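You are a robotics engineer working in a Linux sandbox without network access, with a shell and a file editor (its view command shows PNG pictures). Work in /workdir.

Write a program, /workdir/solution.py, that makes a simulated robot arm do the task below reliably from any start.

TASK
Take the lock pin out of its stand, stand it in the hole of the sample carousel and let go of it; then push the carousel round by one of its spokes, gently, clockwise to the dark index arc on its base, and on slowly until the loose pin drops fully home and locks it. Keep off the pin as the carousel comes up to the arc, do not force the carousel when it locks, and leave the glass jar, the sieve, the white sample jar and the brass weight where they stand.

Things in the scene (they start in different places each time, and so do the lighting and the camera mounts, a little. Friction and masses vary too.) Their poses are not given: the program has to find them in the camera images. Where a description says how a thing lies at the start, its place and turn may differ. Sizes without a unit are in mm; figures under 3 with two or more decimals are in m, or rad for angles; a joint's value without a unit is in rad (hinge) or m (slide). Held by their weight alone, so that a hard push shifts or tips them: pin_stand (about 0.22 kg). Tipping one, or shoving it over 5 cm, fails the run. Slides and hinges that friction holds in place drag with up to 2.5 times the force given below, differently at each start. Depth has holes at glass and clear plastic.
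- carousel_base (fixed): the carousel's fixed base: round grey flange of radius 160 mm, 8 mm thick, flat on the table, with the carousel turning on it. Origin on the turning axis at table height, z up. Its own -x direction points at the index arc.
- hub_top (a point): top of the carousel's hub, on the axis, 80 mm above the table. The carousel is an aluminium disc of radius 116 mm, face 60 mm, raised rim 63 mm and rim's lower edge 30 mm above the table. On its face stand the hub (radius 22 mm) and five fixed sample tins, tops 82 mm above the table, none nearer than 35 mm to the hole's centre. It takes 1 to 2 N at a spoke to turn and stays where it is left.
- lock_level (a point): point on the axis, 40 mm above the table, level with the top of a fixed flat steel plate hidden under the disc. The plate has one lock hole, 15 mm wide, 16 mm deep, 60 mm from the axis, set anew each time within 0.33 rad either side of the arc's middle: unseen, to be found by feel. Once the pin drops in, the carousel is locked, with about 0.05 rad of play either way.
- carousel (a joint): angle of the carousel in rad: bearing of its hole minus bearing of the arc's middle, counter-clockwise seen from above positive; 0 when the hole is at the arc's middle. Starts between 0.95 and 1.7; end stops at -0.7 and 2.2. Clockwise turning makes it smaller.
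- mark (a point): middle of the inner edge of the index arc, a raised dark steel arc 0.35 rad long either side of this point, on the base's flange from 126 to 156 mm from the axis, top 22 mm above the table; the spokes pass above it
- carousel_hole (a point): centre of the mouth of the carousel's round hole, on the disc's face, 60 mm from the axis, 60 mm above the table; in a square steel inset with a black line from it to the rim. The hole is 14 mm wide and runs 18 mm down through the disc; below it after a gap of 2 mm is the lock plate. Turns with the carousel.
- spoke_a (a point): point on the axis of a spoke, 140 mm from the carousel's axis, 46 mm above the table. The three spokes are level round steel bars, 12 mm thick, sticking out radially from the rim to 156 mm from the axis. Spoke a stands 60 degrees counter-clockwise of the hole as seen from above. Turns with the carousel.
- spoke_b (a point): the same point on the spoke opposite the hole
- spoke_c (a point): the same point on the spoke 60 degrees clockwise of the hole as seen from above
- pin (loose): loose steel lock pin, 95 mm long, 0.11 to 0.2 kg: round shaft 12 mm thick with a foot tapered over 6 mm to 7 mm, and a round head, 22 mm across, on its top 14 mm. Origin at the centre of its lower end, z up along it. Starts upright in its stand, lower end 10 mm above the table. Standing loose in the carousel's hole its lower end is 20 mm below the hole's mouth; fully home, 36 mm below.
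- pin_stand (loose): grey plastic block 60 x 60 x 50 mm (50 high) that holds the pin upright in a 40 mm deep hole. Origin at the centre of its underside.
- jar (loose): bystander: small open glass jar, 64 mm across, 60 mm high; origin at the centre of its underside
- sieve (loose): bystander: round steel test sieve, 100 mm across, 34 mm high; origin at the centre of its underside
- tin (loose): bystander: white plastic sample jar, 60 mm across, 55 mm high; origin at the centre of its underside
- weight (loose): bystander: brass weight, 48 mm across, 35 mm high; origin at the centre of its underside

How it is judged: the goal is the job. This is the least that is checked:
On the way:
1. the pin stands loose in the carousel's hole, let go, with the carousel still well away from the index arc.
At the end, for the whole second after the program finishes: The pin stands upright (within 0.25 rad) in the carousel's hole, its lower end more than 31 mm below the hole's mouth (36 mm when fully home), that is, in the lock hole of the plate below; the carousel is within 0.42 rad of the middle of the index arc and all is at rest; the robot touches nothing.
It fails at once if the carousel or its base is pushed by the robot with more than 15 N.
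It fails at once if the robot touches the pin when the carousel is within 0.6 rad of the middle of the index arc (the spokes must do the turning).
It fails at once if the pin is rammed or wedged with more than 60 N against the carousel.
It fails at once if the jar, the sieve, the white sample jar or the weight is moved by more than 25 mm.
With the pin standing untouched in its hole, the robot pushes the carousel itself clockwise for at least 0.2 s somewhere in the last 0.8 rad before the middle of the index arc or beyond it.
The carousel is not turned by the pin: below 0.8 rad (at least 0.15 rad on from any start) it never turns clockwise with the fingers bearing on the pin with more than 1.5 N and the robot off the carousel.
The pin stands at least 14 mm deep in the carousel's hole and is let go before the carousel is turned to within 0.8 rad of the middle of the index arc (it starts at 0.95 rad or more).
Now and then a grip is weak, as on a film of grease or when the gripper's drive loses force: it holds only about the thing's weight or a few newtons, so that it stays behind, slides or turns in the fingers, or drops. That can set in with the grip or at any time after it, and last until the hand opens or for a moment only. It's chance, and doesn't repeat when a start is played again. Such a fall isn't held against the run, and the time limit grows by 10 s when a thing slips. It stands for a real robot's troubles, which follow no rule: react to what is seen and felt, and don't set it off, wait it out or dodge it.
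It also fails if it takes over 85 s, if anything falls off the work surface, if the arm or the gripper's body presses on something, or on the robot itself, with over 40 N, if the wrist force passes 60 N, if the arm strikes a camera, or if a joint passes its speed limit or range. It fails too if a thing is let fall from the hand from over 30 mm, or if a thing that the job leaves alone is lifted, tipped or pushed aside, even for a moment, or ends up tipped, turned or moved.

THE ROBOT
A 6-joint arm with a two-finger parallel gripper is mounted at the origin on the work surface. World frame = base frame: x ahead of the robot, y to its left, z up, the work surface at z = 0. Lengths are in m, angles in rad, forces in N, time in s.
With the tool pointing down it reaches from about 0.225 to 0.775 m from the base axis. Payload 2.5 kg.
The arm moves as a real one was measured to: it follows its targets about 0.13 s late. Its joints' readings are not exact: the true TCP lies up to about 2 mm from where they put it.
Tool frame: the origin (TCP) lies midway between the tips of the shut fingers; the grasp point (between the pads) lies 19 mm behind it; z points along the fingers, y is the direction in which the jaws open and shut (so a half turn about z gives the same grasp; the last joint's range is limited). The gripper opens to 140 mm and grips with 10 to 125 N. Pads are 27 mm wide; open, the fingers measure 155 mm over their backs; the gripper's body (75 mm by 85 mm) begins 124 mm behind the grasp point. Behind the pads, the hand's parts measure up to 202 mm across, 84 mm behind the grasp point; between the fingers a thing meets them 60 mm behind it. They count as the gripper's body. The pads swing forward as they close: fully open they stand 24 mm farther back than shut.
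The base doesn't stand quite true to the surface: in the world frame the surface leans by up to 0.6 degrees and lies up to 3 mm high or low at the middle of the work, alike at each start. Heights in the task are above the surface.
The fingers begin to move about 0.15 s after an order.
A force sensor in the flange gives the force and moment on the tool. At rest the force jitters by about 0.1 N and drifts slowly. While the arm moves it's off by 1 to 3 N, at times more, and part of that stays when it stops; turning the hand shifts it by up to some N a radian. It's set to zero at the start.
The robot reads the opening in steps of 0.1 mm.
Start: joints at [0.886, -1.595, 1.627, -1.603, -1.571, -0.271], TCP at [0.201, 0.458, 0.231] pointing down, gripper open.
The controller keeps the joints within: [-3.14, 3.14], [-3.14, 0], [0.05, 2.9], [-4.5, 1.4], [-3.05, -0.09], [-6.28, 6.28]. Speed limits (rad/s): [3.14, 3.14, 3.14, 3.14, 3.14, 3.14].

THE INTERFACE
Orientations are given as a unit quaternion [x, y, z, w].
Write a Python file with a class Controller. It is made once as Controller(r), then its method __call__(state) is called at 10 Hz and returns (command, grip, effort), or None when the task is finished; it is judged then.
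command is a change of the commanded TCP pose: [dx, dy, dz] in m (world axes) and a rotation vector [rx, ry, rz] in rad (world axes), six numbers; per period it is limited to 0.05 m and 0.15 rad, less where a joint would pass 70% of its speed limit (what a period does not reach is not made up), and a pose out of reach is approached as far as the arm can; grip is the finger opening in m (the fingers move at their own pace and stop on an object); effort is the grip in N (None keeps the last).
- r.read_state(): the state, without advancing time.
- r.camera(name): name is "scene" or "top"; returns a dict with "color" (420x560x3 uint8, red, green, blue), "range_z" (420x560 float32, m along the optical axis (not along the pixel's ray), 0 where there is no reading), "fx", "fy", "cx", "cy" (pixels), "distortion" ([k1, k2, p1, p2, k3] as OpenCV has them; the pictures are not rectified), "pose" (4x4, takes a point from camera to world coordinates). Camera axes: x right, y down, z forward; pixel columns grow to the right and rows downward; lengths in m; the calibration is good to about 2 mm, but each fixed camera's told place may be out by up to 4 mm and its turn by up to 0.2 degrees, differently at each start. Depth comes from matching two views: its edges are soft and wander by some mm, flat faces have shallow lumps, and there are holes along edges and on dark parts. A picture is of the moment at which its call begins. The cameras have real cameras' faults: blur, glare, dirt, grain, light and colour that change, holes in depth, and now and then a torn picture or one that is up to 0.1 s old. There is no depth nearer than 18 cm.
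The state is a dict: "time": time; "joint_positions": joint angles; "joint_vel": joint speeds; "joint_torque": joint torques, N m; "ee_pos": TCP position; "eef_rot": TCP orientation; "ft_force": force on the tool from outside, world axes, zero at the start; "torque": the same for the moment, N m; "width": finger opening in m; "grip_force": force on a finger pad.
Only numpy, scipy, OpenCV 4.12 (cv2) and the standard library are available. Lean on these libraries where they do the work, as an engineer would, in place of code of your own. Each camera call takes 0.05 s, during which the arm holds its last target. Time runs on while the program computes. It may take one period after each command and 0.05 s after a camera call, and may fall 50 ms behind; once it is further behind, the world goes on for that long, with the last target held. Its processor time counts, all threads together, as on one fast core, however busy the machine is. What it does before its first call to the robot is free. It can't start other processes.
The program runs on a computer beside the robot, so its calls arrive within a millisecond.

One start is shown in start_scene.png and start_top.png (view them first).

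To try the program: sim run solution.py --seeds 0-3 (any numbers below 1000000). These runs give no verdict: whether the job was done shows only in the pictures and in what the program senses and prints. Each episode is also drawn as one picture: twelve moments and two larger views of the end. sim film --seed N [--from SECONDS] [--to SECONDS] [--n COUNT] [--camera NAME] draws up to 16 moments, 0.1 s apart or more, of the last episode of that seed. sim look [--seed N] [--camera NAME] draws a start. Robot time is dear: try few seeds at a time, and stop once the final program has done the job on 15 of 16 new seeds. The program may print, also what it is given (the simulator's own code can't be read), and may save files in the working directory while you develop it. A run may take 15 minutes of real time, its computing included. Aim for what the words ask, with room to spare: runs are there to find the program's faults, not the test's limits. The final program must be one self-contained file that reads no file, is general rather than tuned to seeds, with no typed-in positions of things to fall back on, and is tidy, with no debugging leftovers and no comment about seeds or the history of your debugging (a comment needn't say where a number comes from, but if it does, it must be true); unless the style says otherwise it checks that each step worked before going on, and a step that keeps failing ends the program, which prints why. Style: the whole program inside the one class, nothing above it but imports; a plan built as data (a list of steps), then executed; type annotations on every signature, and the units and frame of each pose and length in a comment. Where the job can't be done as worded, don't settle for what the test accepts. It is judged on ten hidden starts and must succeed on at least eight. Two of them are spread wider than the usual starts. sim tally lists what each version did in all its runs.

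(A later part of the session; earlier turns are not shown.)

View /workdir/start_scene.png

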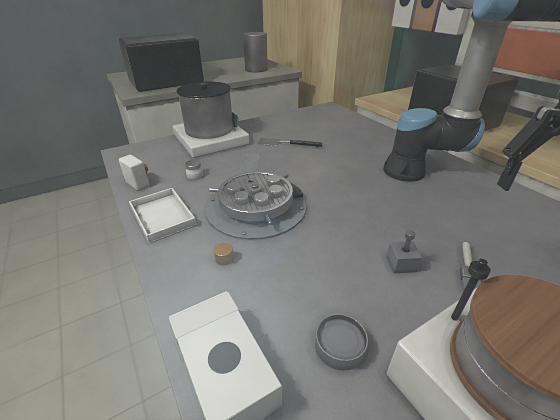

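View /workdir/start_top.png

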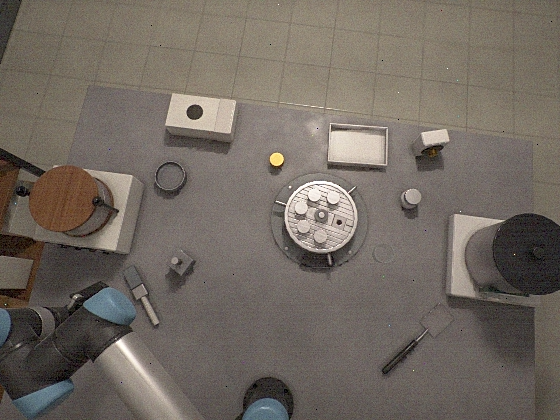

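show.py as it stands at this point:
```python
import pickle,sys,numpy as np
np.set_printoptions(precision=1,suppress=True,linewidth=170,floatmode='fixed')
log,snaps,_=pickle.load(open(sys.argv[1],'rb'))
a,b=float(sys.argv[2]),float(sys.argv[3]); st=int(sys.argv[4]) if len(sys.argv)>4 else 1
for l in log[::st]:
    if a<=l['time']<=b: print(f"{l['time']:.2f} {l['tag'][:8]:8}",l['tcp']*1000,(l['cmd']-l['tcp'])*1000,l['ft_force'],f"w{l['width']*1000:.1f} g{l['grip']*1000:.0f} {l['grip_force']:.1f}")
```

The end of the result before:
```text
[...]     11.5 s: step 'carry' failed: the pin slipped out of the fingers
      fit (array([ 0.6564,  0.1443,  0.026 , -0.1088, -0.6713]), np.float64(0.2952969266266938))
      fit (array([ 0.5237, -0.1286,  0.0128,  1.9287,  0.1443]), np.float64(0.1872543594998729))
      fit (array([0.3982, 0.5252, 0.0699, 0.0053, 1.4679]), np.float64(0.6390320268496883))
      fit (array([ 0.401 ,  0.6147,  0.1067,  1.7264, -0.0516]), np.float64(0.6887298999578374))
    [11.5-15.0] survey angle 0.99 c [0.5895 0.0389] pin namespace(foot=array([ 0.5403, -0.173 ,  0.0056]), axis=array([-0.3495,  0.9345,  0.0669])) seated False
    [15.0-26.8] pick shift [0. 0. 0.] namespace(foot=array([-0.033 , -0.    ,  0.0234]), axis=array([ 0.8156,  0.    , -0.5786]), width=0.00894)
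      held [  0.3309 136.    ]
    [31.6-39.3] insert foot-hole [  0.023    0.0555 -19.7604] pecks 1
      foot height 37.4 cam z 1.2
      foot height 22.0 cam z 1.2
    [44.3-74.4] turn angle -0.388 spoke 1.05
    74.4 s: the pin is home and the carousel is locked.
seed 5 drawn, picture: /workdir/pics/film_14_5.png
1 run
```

```bash
cd /workdir; sim film --seed 5 --from 10.5 --to 42 --n 16; python3 show.py data/run64628.pkl 20.5 27.5 2; python3 show.py data/run21914.pkl 6 9;  python3 show.py data/run21914.pkl 13.5 20
```

```text
picture: /workdir/pics/part_0_5.png
20.67 pick     [ 526.1 -135.2   30.9] [ 0.0 -0.0 -1.1] [-1.8  0.2 -1.3] w36.1 g36 0.0
20.87 pick     [ 526.1 -135.2   29.8] [ 0.0 -0.0 -1.1] [-1.4  0.4 -0.8] w36.1 g36 0.0
21.07 pick     [ 526.1 -135.2   28.8] [ 0.0 -0.0 -1.1] [-1.3  0.3 -0.5] w36.1 g36 0.0
21.27 pick     [ 526.1 -135.2   27.9] [ 0.0 -0.0 -1.1] [-0.9  0.3 -0.5] w36.1 g36 0.0
21.47 pick     [ 526.1 -135.2   26.9] [-0.0 -0.0 -1.1] [-1.2  0.7 -1.0] w36.1 g36 0.0
21.67 pick     [ 526.1 -135.2   25.8] [ 0.0 -0.0 -1.1] [-1.2  0.7 -0.6] w36.1 g36 0.0
21.87 pick     [ 526.1 -135.2   24.9] [ 0.0 -0.0 -1.1] [-1.0  0.8 -1.5] w36.1 g36 0.0
22.07 pick     [ 526.1 -135.2   23.9] [-0.0 -0.0 -1.1] [-1.4  0.5 -1.2] w36.1 g36 0.0
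22.27 pick     [ 526.1 -135.2   22.9] [ 0.0 -0.0 -1.1] [-1.3  0.9 -1.1] w36.1 g36 0.0
22.47 pick     [ 526.1 -135.2   21.9] [ 0.0 -0.0 -1.1] [-1.3  0.8 -1.2] w36.1 g36 0.0
22.67 pick     [ 526.1 -135.2   20.9] [ 0.0 -0.0 -1.1] [-1.6  1.2 -1.1] w36.1 g36 0.0
22.87 pick     [ 526.1 -135.2   19.8] [ 0.0 -0.0 -1.1] [-1.6  0.6 -1.0] w36.1 g36 0.0
23.07 pick     [ 526.1 -135.2   18.9] [ 0.0 -0.0 -1.1] [-1.5  0.5 -1.5] w36.1 g36 0.0
23.27 pick     [ 526.1 -135.2   17.8] [ 0.0 -0.0 -1.1] [-1.9  0.5 -1.1] w36.1 g36 0.0
23.47 pick     [ 526.1 -135.2   16.8] [ 0.0 -0.0 -1.1] [-1.3  0.7 -0.8] w36.1 g36 0.0
23.67 pick     [ 526.1 -135.2   15.9] [ 0.0 -0.0 -1.1] [-2.0  0.3 -1.5] w36.1 g36 0.0
23.87 pick     [ 526.1 -135.2   14.8] [ 0.0 -0.0 -1.1] [-1.8 -0.0 -1.2] w36.1 g36 0.0
24.07 pick     [ 526.1 -135.2   13.9] [-0.0 -0.0 -1.1] [-1.9 -0.0 -1.4] w36.1 g36 0.0
24.27 pick     [ 526.1 -135.2   12.8] [ 0.0 -0.0 -1.1] [-2.0 -0.2 -1.0] w36.1 g36 0.0
24.47 pick     [ 526.1 -135.2   11.8] [ 0.0 -0.0 -1.1] [-1.8  0.4 -1.6] w36.1 g36 0.0
24.67 pick     [ 526.1 -135.2   10.9] [ 0.0 -0.0 -1.1] [-1.8  0.3 -1.5] w36.1 g36 0.0
24.87 pick     [ 526.1 -135.2    9.9] [ 0.0 -0.0 -1.1] [-1.3 -0.2 -1.5] w36.1 g36 0.0
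25.07 pick     [ 526.1 -135.2    8.9] [-0.0  0.0 -1.1] [-1.4  0.1 -1.0] w36.1 g36 0.1
25.27 pick     [ 526.1 -135.2    7.9] [-0.0  0.0 -1.2] [-1.6  0.2 -0.6] w36.1 g36 0.3
25.47 pick     [ 526.2 -135.3    7.0] [-0.0  0.1 -1.2] [-1.6 -0.0 -0.3] w36.1 g36 0.5
25.67 pick     [ 526.2 -135.4    6.1] [-0.1  0.2 -1.3] [-1.7 -0.3  1.0] w36.1 g36 0.9
25.87 pick     [ 526.2 -135.5    5.6] [-0.0  0.3  3.1] [-2.1 -0.9  0.6] w36.1 g36 1.0
26.07 pick     [ 526.1 -135.3    8.2] [-0.0  0.1  0.5] [-1.9 -0.2 -1.1] w36.1 g36 0.2
26.27 pick     [ 526.1 -135.2    8.7] [ 0.0  0.0 -0.0] [-1.6  0.0 -1.8] w36.1 g0 0.2
26.47 pick     [ 526.3 -135.2    8.9] [-0.1  0.0 -0.2] [-0.7  0.5 -0.5] w8.9 g0 40.4
26.67 pick     [ 526.3 -135.2    8.9] [-0.1  0.0 -0.2] [-0.7  0.6 -0.6] w8.9 g0 40.4
26.87 carry    [ 526.1 -135.2    9.1] [ 0.0 -0.0  8.9] [-1.0  0.8 -3.3] w8.9 g0 40.3
27.07 carry    [ 525.9 -135.1   17.4] [ 0.3 -0.1 24.8] [-0.4 -0.5 -4.4] w8.9 g0 40.2
27.27 carry    [ 526.0 -135.1   40.3] [ 0.1 -0.1 35.7] [-2.1  1.4 -3.9] w8.9 g0 40.2
27.47 carry    [ 526.2 -135.1   73.1] [-0.1 -0.0 40.7] [-0.4  0.8 -3.5] w8.9 g0 40.2
6.03 pick     [ 417.2 -273.1   66.0] [-0.0 -0.0  0.0] [ 3.4 -0.6  0.3] w44.1 g42 0.0
6.12 pick     [ 417.2 -273.1   66.0] [-0.0 -0.0  0.0] [ 3.6 -0.6  0.2] w43.1 g41 0.0
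6.22 pick     [ 417.2 -273.1   66.0] [-0.0 -0.0 -0.0] [ 3.7 -0.3  0.8] w42.0 g40 0.0
6.33 pick     [ 417.2 -273.1   66.0] [-0.0 -0.0  0.0] [ 3.6 -0.6  0.1] w41.0 g39 0.0
6.42 pick     [ 417.2 -273.1   66.0] [-0.0  0.0  0.0] [ 3.4 -0.5  0.1] w40.1 g38 0.0
6.53 pick     [ 417.2 -273.1   66.0] [-0.0 -0.0 -0.0] [ 3.6 -0.8  0.1] w39.0 g37 0.0
6.62 pick     [ 417.2 -273.1   66.0] [-0.0 -0.0 -0.0] [ 3.5 -0.5  0.5] w38.0 g36 0.0
6.72 pick     [ 417.2 -273.1   66.0] [-0.0  0.0 -0.0] [ 3.7 -0.7  0.3] w37.1 g35 0.0
6.83 pick     [ 417.2 -273.1   66.0] [-0.0  0.0 -0.0] [ 3.6 -0.8  0.4] w36.1 g34 0.0
6.92 pick     [ 417.2 -273.1   66.0] [-0.0 -0.0  0.0] [ 3.7 -0.8  0.3] w35.0 g33 0.0
7.03 pick     [ 417.2 -273.1   66.0] [-0.0  0.0 -0.0] [ 3.3 -0.8  0.3] w34.0 g32 0.0
7.12 pick     [ 417.2 -273.1   66.0] [-0.0 -0.0 -0.0] [ 3.6 -0.8  0.4] w33.1 g31 0.0
7.22 pick     [ 417.2 -273.1   66.0] [-0.0 -0.0  0.0] [ 3.4 -0.8  0.4] w32.0 g30 0.0
7.33 pick     [ 417.2 -273.1   66.0] [-0.0 -0.0  0.0] [ 3.9 -0.3  0.4] w31.0 g29 0.1
7.42 pick     [ 417.2 -273.0   66.0] [-0.1 -0.1 -0.0] [4.0 0.1 1.0] w30.1 g30 0.5
7.53 pick     [ 417.2 -273.0   66.0] [-0.1 -0.1 -0.0] [ 4.1 -0.1  1.0] w29.1 g30 0.4
7.62 pick     [ 417.2 -273.0   66.0] [ 1.4  2.0 -0.0] [ 3.7 -0.6  0.0] w30.1 g30 0.0
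7.72 pick     [ 417.4 -272.7   66.0] [ 2.7  3.8 -0.0] [ 3.4 -0.6  0.1] w30.1 g30 0.0
7.83 pick     [ 418.5 -271.2   66.0] [1.6 2.3 0.0] [ 4.2 -1.1 -0.3] w30.1 g30 0.0
7.92 pick     [ 419.7 -269.6   66.0] [ 0.5  0.6 -0.0] [ 3.9 -0.0 -0.1] w30.1 g30 0.0
8.03 pick     [ 420.0 -269.1   66.0] [0.1 0.1 0.0] [ 3.5 -0.2  0.1] w30.1 g30 0.0
8.12 pick     [ 420.1 -269.0   66.0] [0.0 0.0 0.0] [ 3.6 -0.5  0.1] w30.1 g0 0.0
8.22 pick     [ 420.1 -269.0   66.0] [-0.0  0.0 -0.0] [ 3.7 -0.1 -0.1] w30.1 g0 0.0
8.32 pick     [ 420.1 -269.0   66.0] [-0.0  0.0 -0.0] [3.7 1.1 5.1] w20.6 g0 27.7
8.43 pick     [ 420.3 -269.0   66.1] [-0.2 -0.0 -0.1] [3.8 0.4 1.8] w20.1 g0 38.8
8.53 pick     [ 420.3 -269.0   66.1] [-0.2  0.0 -0.1] [4.2 0.4 1.5] w20.1 g0 38.8
8.62 pick     [ 420.3 -269.0   66.1] [-0.2 -0.0 -0.1] [4.2 0.6 1.6] w20.1 g0 38.8
8.72 carry    [ 420.3 -269.0   66.1] [-0.2 -0.0  3.0] [4.0 0.4 1.8] w20.1 g0 38.8
8.82 carry    [ 420.1 -268.8   66.5] [ 0.0 -0.1 11.2] [ 3.6 -0.6 -2.3] w20.1 g0 38.9
8.93 carry    [ 419.9 -268.8   69.5] [ 0.2 -0.2 21.0] [ 3.4 -0.4 -2.1] w20.1 g0 38.9
13.57 insert   [527.7  54.4 123.8] [ 0.1 -0.0 -0.9] [ 3.2 -0.5 -1.4] w20.1 g0 38.9
13.68 insert   [527.7  54.4 123.4] [ 0.1 -0.0 -1.0] [ 3.1 -0.0 -1.1] w20.1 g0 38.9
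13.78 insert   [527.7  54.4 122.8] [ 0.1 -0.0 -1.0] [ 3.2 -0.3 -1.4] w20.1 g0 38.9
13.88 insert   [527.7  54.4 122.3] [ 0.1 -0.0 -1.0] [ 3.6 -0.5 -1.5] w20.1 g0 38.9
13.97 insert   [527.7  54.4 121.8] [ 0.1  0.0 -1.0] [ 3.6 -0.0 -1.2] w20.1 g0 38.9
14.07 insert   [527.7  54.4 121.2] [ 0.2 -0.0 -1.0] [ 4.1 -0.4 -1.3] w20.1 g0 38.9
14.18 insert   [527.7  54.4 120.7] [ 0.2 -0.0 -1.0] [ 4.1 -0.5 -1.2] w20.1 g0 38.9
14.28 insert   [527.8  54.4 120.1] [ 0.2 -0.0 -1.1] [ 3.5 -0.2 -1.3] w20.1 g0 38.9
14.38 insert   [527.8  54.4 119.6] [ 0.1 -0.0 -1.0] [ 3.6 -0.4 -1.3] w20.1 g0 38.9
14.47 insert   [527.8  54.4 119.0] [ 0.1 -0.0 -1.0] [ 3.7 -0.7 -0.9] w20.1 g0 38.9
14.57 insert   [527.8  54.4 118.5] [ 0.1 -0.0 -1.0] [ 3.6 -0.4 -1.3] w20.1 g0 38.9
14.68 insert   [527.8  54.4 118.0] [ 0.1 -0.0 -1.0] [ 3.4 -0.1 -1.1] w20.1 g0 38.9
14.78 insert   [527.8  54.4 117.4] [ 0.1 -0.0 -1.0] [ 3.7 -1.0 -1.0] w20.1 g0 38.9
14.88 insert   [527.8  54.4 116.9] [ 0.1 -0.0 -1.0] [ 3.7 -0.6 -1.6] w20.1 g0 38.9
14.97 insert   [528.0  54.3 116.5] [-0.0 -0.0 -0.7] [ 3.5 -1.2  2.7] w20.1 g0 39.2
15.07 insert   [528.2  54.3 116.4] [-0.2  0.0 -0.3] [ 3.0 -1.5  5.7] w20.1 g0 39.5
15.18 insert   [528.3  54.2 116.4] [-0.3 -0.0  0.0] [ 3.0 -1.6  5.8] w20.1 g0 39.5
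15.28 insert   [528.2  54.2 116.4] [-0.3 -0.0  1.3] [ 3.4 -1.5  4.0] w20.1 g0 39.4
15.38 insert   [528.0  54.3 116.6] [-0.1 -0.1  2.3] [ 3.8 -0.8 -0.6] w20.1 g0 38.9
15.47 insert   [527.8  54.2 117.4] [ 0.1 -0.0  1.5] [ 3.5 -0.7 -1.5] w20.1 g0 38.9
15.57 insert   [527.9  54.2 118.4] [ 0.1 -0.0  0.5] [ 3.6 -0.9 -1.4] w20.1 g0 38.9
15.68 insert   [527.9  54.2 118.7] [ 0.1 -0.0  0.2] [ 3.6 -0.8 -1.0] w20.1 g0 38.9
15.78 insert   [527.9  54.2 118.8] [ 0.1 -0.0  0.2] [ 3.8 -0.9 -1.3] w20.1 g0 38.9
15.88 insert   [527.9  54.2 118.8] [1.3 0.0 0.1] [ 3.5 -0.9 -1.3] w20.1 g0 38.9
15.97 insert   [528.0  54.3 118.8] [2.3 0.0 0.1] [ 3.2 -0.8 -1.5] w20.1 g0 38.9
16.07 insert   [528.9  54.3 118.8] [2.5 0.0 0.1] [ 3.1 -1.1 -1.5] w20.1 g0 38.9
16.18 insert   [530.0  54.3 118.8] [2.6 0.1 0.1] [ 2.6 -0.8 -1.5] w20.1 g0 38.9
16.27 insert   [531.2  54.3 118.8] [1.5 0.0 0.1] [ 2.8 -0.9 -2.2] w20.1 g0 38.9
16.38 insert   [532.2  54.4 118.8] [ 0.5 -0.0  0.1] [ 2.8 -1.1 -1.7] w20.1 g0 38.9
16.48 insert   [532.4  54.4 118.8] [ 0.1 -0.0 -0.4] [ 2.7 -1.2 -1.3] w20.1 g0 38.9
16.57 insert   [532.5  54.4 118.7] [ 0.0 -0.0 -0.9] [ 3.2 -1.3 -1.5] w20.1 g0 38.9
16.68 insert   [532.5  54.4 118.3] [ 0.0 -0.0 -1.0] [ 3.0 -1.4 -1.3] w20.1 g0 38.9
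16.77 insert   [532.5  54.3 117.8] [ 0.1 -0.0 -1.0] [ 3.2 -0.8 -1.4] w20.1 g0 38.9
16.88 insert   [532.4  54.3 117.2] [ 0.1 -0.0 -1.1] [ 3.2 -1.1 -1.5] w20.1 g0 38.9
16.98 insert   [532.4  54.3 116.7] [ 0.1 -0.0 -1.0] [ 3.0 -1.2 -1.1] w20.1 g0 38.9
17.07 insert   [532.6  54.3 116.4] [-0.2  0.0 -0.7] [ 2.4 -1.2  3.6] w20.1 g0 39.3
17.18 insert   [532.7  54.2 116.2] [-0.5  0.1 -0.2] [ 2.0 -1.3  5.6] w20.1 g0 39.4
17.27 insert   [532.7  54.2 116.2] [-0.5  0.0  0.1] [ 2.3 -1.5  5.1] w20.1 g0 39.4
17.38 insert   [532.5  54.2 116.3] [-0.4  0.0 -0.0] [ 2.8 -0.3  3.5] w20.1 g0 39.3
17.48 insert   [532.4  54.2 116.4] [-0.3 -0.0 -0.3] [ 3.4 -0.5  2.2] w20.1 g0 39.2
17.57 insert   [532.3  54.3 116.4] [-0.2 -0.0  1.3] [ 3.7 -0.1  2.3] w20.1 g0 39.2
17.68 insert   [532.2  54.3 116.6] [-0.1 -0.1  2.4] [ 4.1 -0.5 -0.0] w20.1 g0 39.0
17.77 insert   [532.0  54.3 117.4] [ 0.1 -0.0  1.5] [ 4.1 -0.7 -1.4] w20.1 g0 39.0
17.88 insert   [532.0  54.2 118.4] [ 0.1 -0.0  0.5] [ 3.0 -0.7 -1.5] w20.1 g0 39.0
17.98 insert   [532.0  54.2 118.7] [ 0.1 -0.0  0.2] [ 3.5 -0.4 -1.5] w20.1 g0 39.0
18.07 insert   [532.0  54.2 118.8] [ 0.1 -0.0  0.1] [ 3.3 -0.5 -1.4] w20.1 g0 39.0
18.18 insert   [532.0  54.2 118.8] [-0.4  1.1  0.1] [ 3.4 -0.9 -1.5] w20.1 g0 39.0
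18.27 insert   [531.9  54.5 118.8] [-0.8  1.9  0.1] [ 3.4 -1.0 -1.6] w20.1 g0 39.0
18.38 insert   [531.6  55.2 118.8] [-0.9  2.2  0.1] [ 3.8 -1.1 -1.8] w20.1 g0 39.0
18.48 insert   [531.1  56.2 118.8] [-0.9  2.3  0.1] [ 3.4 -0.3 -1.5] w20.1 g0 39.0
18.57 insert   [530.7  57.3 118.8] [-0.4  1.2  0.2] [ 3.0 -1.2 -1.9] w20.1 g0 39.0
18.68 insert   [530.3  58.2 118.8] [-0.1  0.3  0.1] [ 3.0 -1.0 -1.5] w20.1 g0 39.0
18.77 insert   [530.2  58.5 118.8] [ 0.1  0.0 -0.4] [ 3.4 -1.2 -1.5] w20.1 g0 39.0
18.88 insert   [530.1  58.5 118.7] [ 0.1 -0.0 -0.8] [ 3.1 -1.0 -1.1] w20.1 g0 39.0
18.98 insert   [530.1  58.5 118.3] [ 0.1 -0.0 -1.0] [ 3.1 -1.2 -1.5] w20.1 g0 39.0
19.07 insert   [530.1  58.5 117.8] [ 0.1 -0.0 -1.0] [ 3.2 -0.8 -1.3] w20.1 g0 39.0
19.18 insert   [530.1  58.5 117.3] [ 0.1 -0.0 -1.0] [ 3.5 -0.7 -1.7] w20.1 g0 39.0
19.27 insert   [530.1  58.5 116.7] [ 0.1 -0.0 -1.0] [ 3.4 -0.7 -1.7] w20.1 g0 39.0
19.38 insert   [530.1  58.5 116.2] [ 0.1 -0.0 -1.0] [ 3.6 -0.7 -1.2] w20.1 g0 39.0
19.48 insert   [530.2  58.5 115.7] [ 0.1 -0.0 -1.0] [ 3.9 -0.8 -1.1] w20.1 g0 39.0
19.57 insert   [530.2  58.6 115.2] [ 0.0 -0.0 -1.0] [ 3.7 -0.0 -0.5] w20.1 g0 39.0
19.68 insert   [530.2  58.6 114.7] [ 0.0 -0.0 -0.9] [ 4.2 -0.2 -0.2] w20.1 g0 39.0
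19.77 insert   [530.3  58.6 114.3] [ 0.0 -0.0 -0.9] [ 3.9 -0.1 -0.3] w20.1 g0 39.0
19.88 insert   [530.4  58.7 113.9] [-0.0 -0.0 -0.9] [ 4.1  0.2 -0.2] w20.1 g0 39.0
19.98 insert   [530.4  58.7 113.5] [-0.0  0.0 -0.8] [4.1 0.4 0.5] w20.1 g0 39.1
```

View /workdir/pics/part_0_5.png

```bash
cd /workdir; cat > sn.py <<'E'
import pickle,sys,numpy as np,cv2
log,snaps,(cams,car)=pickle.load(open(sys.argv[1],'rb'))
print([(i,s[0],s[1],round(s[2]['time'],1)) for i,s in enumerate(snaps)])
s=snaps[int(sys.argv[2])]; c=cams[s[1]]
H=c.origin[2]+c.rays[...,2]*s[3]; H0=c.origin[2]+c.rays[...,2]*snaps[0][3]
col=lambda a:cv2.applyColorMap((np.clip(np.nan_to_num(a),0,1)*255).astype('u1'),cv2.COLORMAP_TURBO)
sl=np.s_[90:370,100:480]
im=np.hstack([cv2.cvtColor(s[4],cv2.COLOR_GRAY2BGR)[sl],col((H-H0)/.05+.4)[sl]])
cv2.imwrite('pics/h.png',cv2.resize(im,None,fx=2.3,fy=2.3,interpolation=cv2.INTER_CUBIC))
E
python3 sn.py data/run64628.pkl 4
```

View /workdir/pics/h.png

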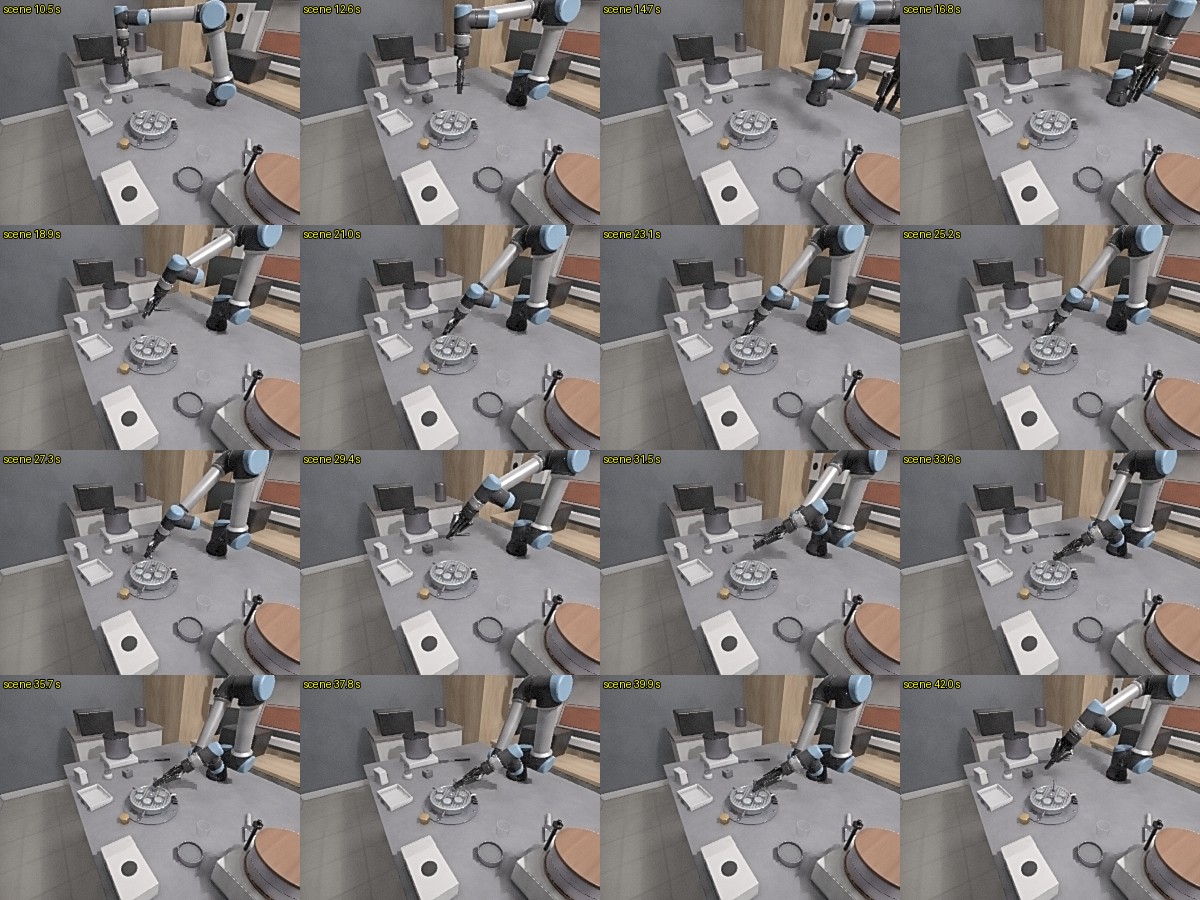

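```text
[(0, '', 'top', 0.0), (1, '', 'scene', 0.0), (2, 'survey', 'top', 0.5), (3, 'survey', 'scene', 0.5), (4, 'survey', 'top', 15.0), (5, 'survey', 'scene', 15.0), (6, 'carry', 'scene', 31.6), (7, 'let go', 'top', 44.3), (8, 'turn', 'top', 74.4)]
```

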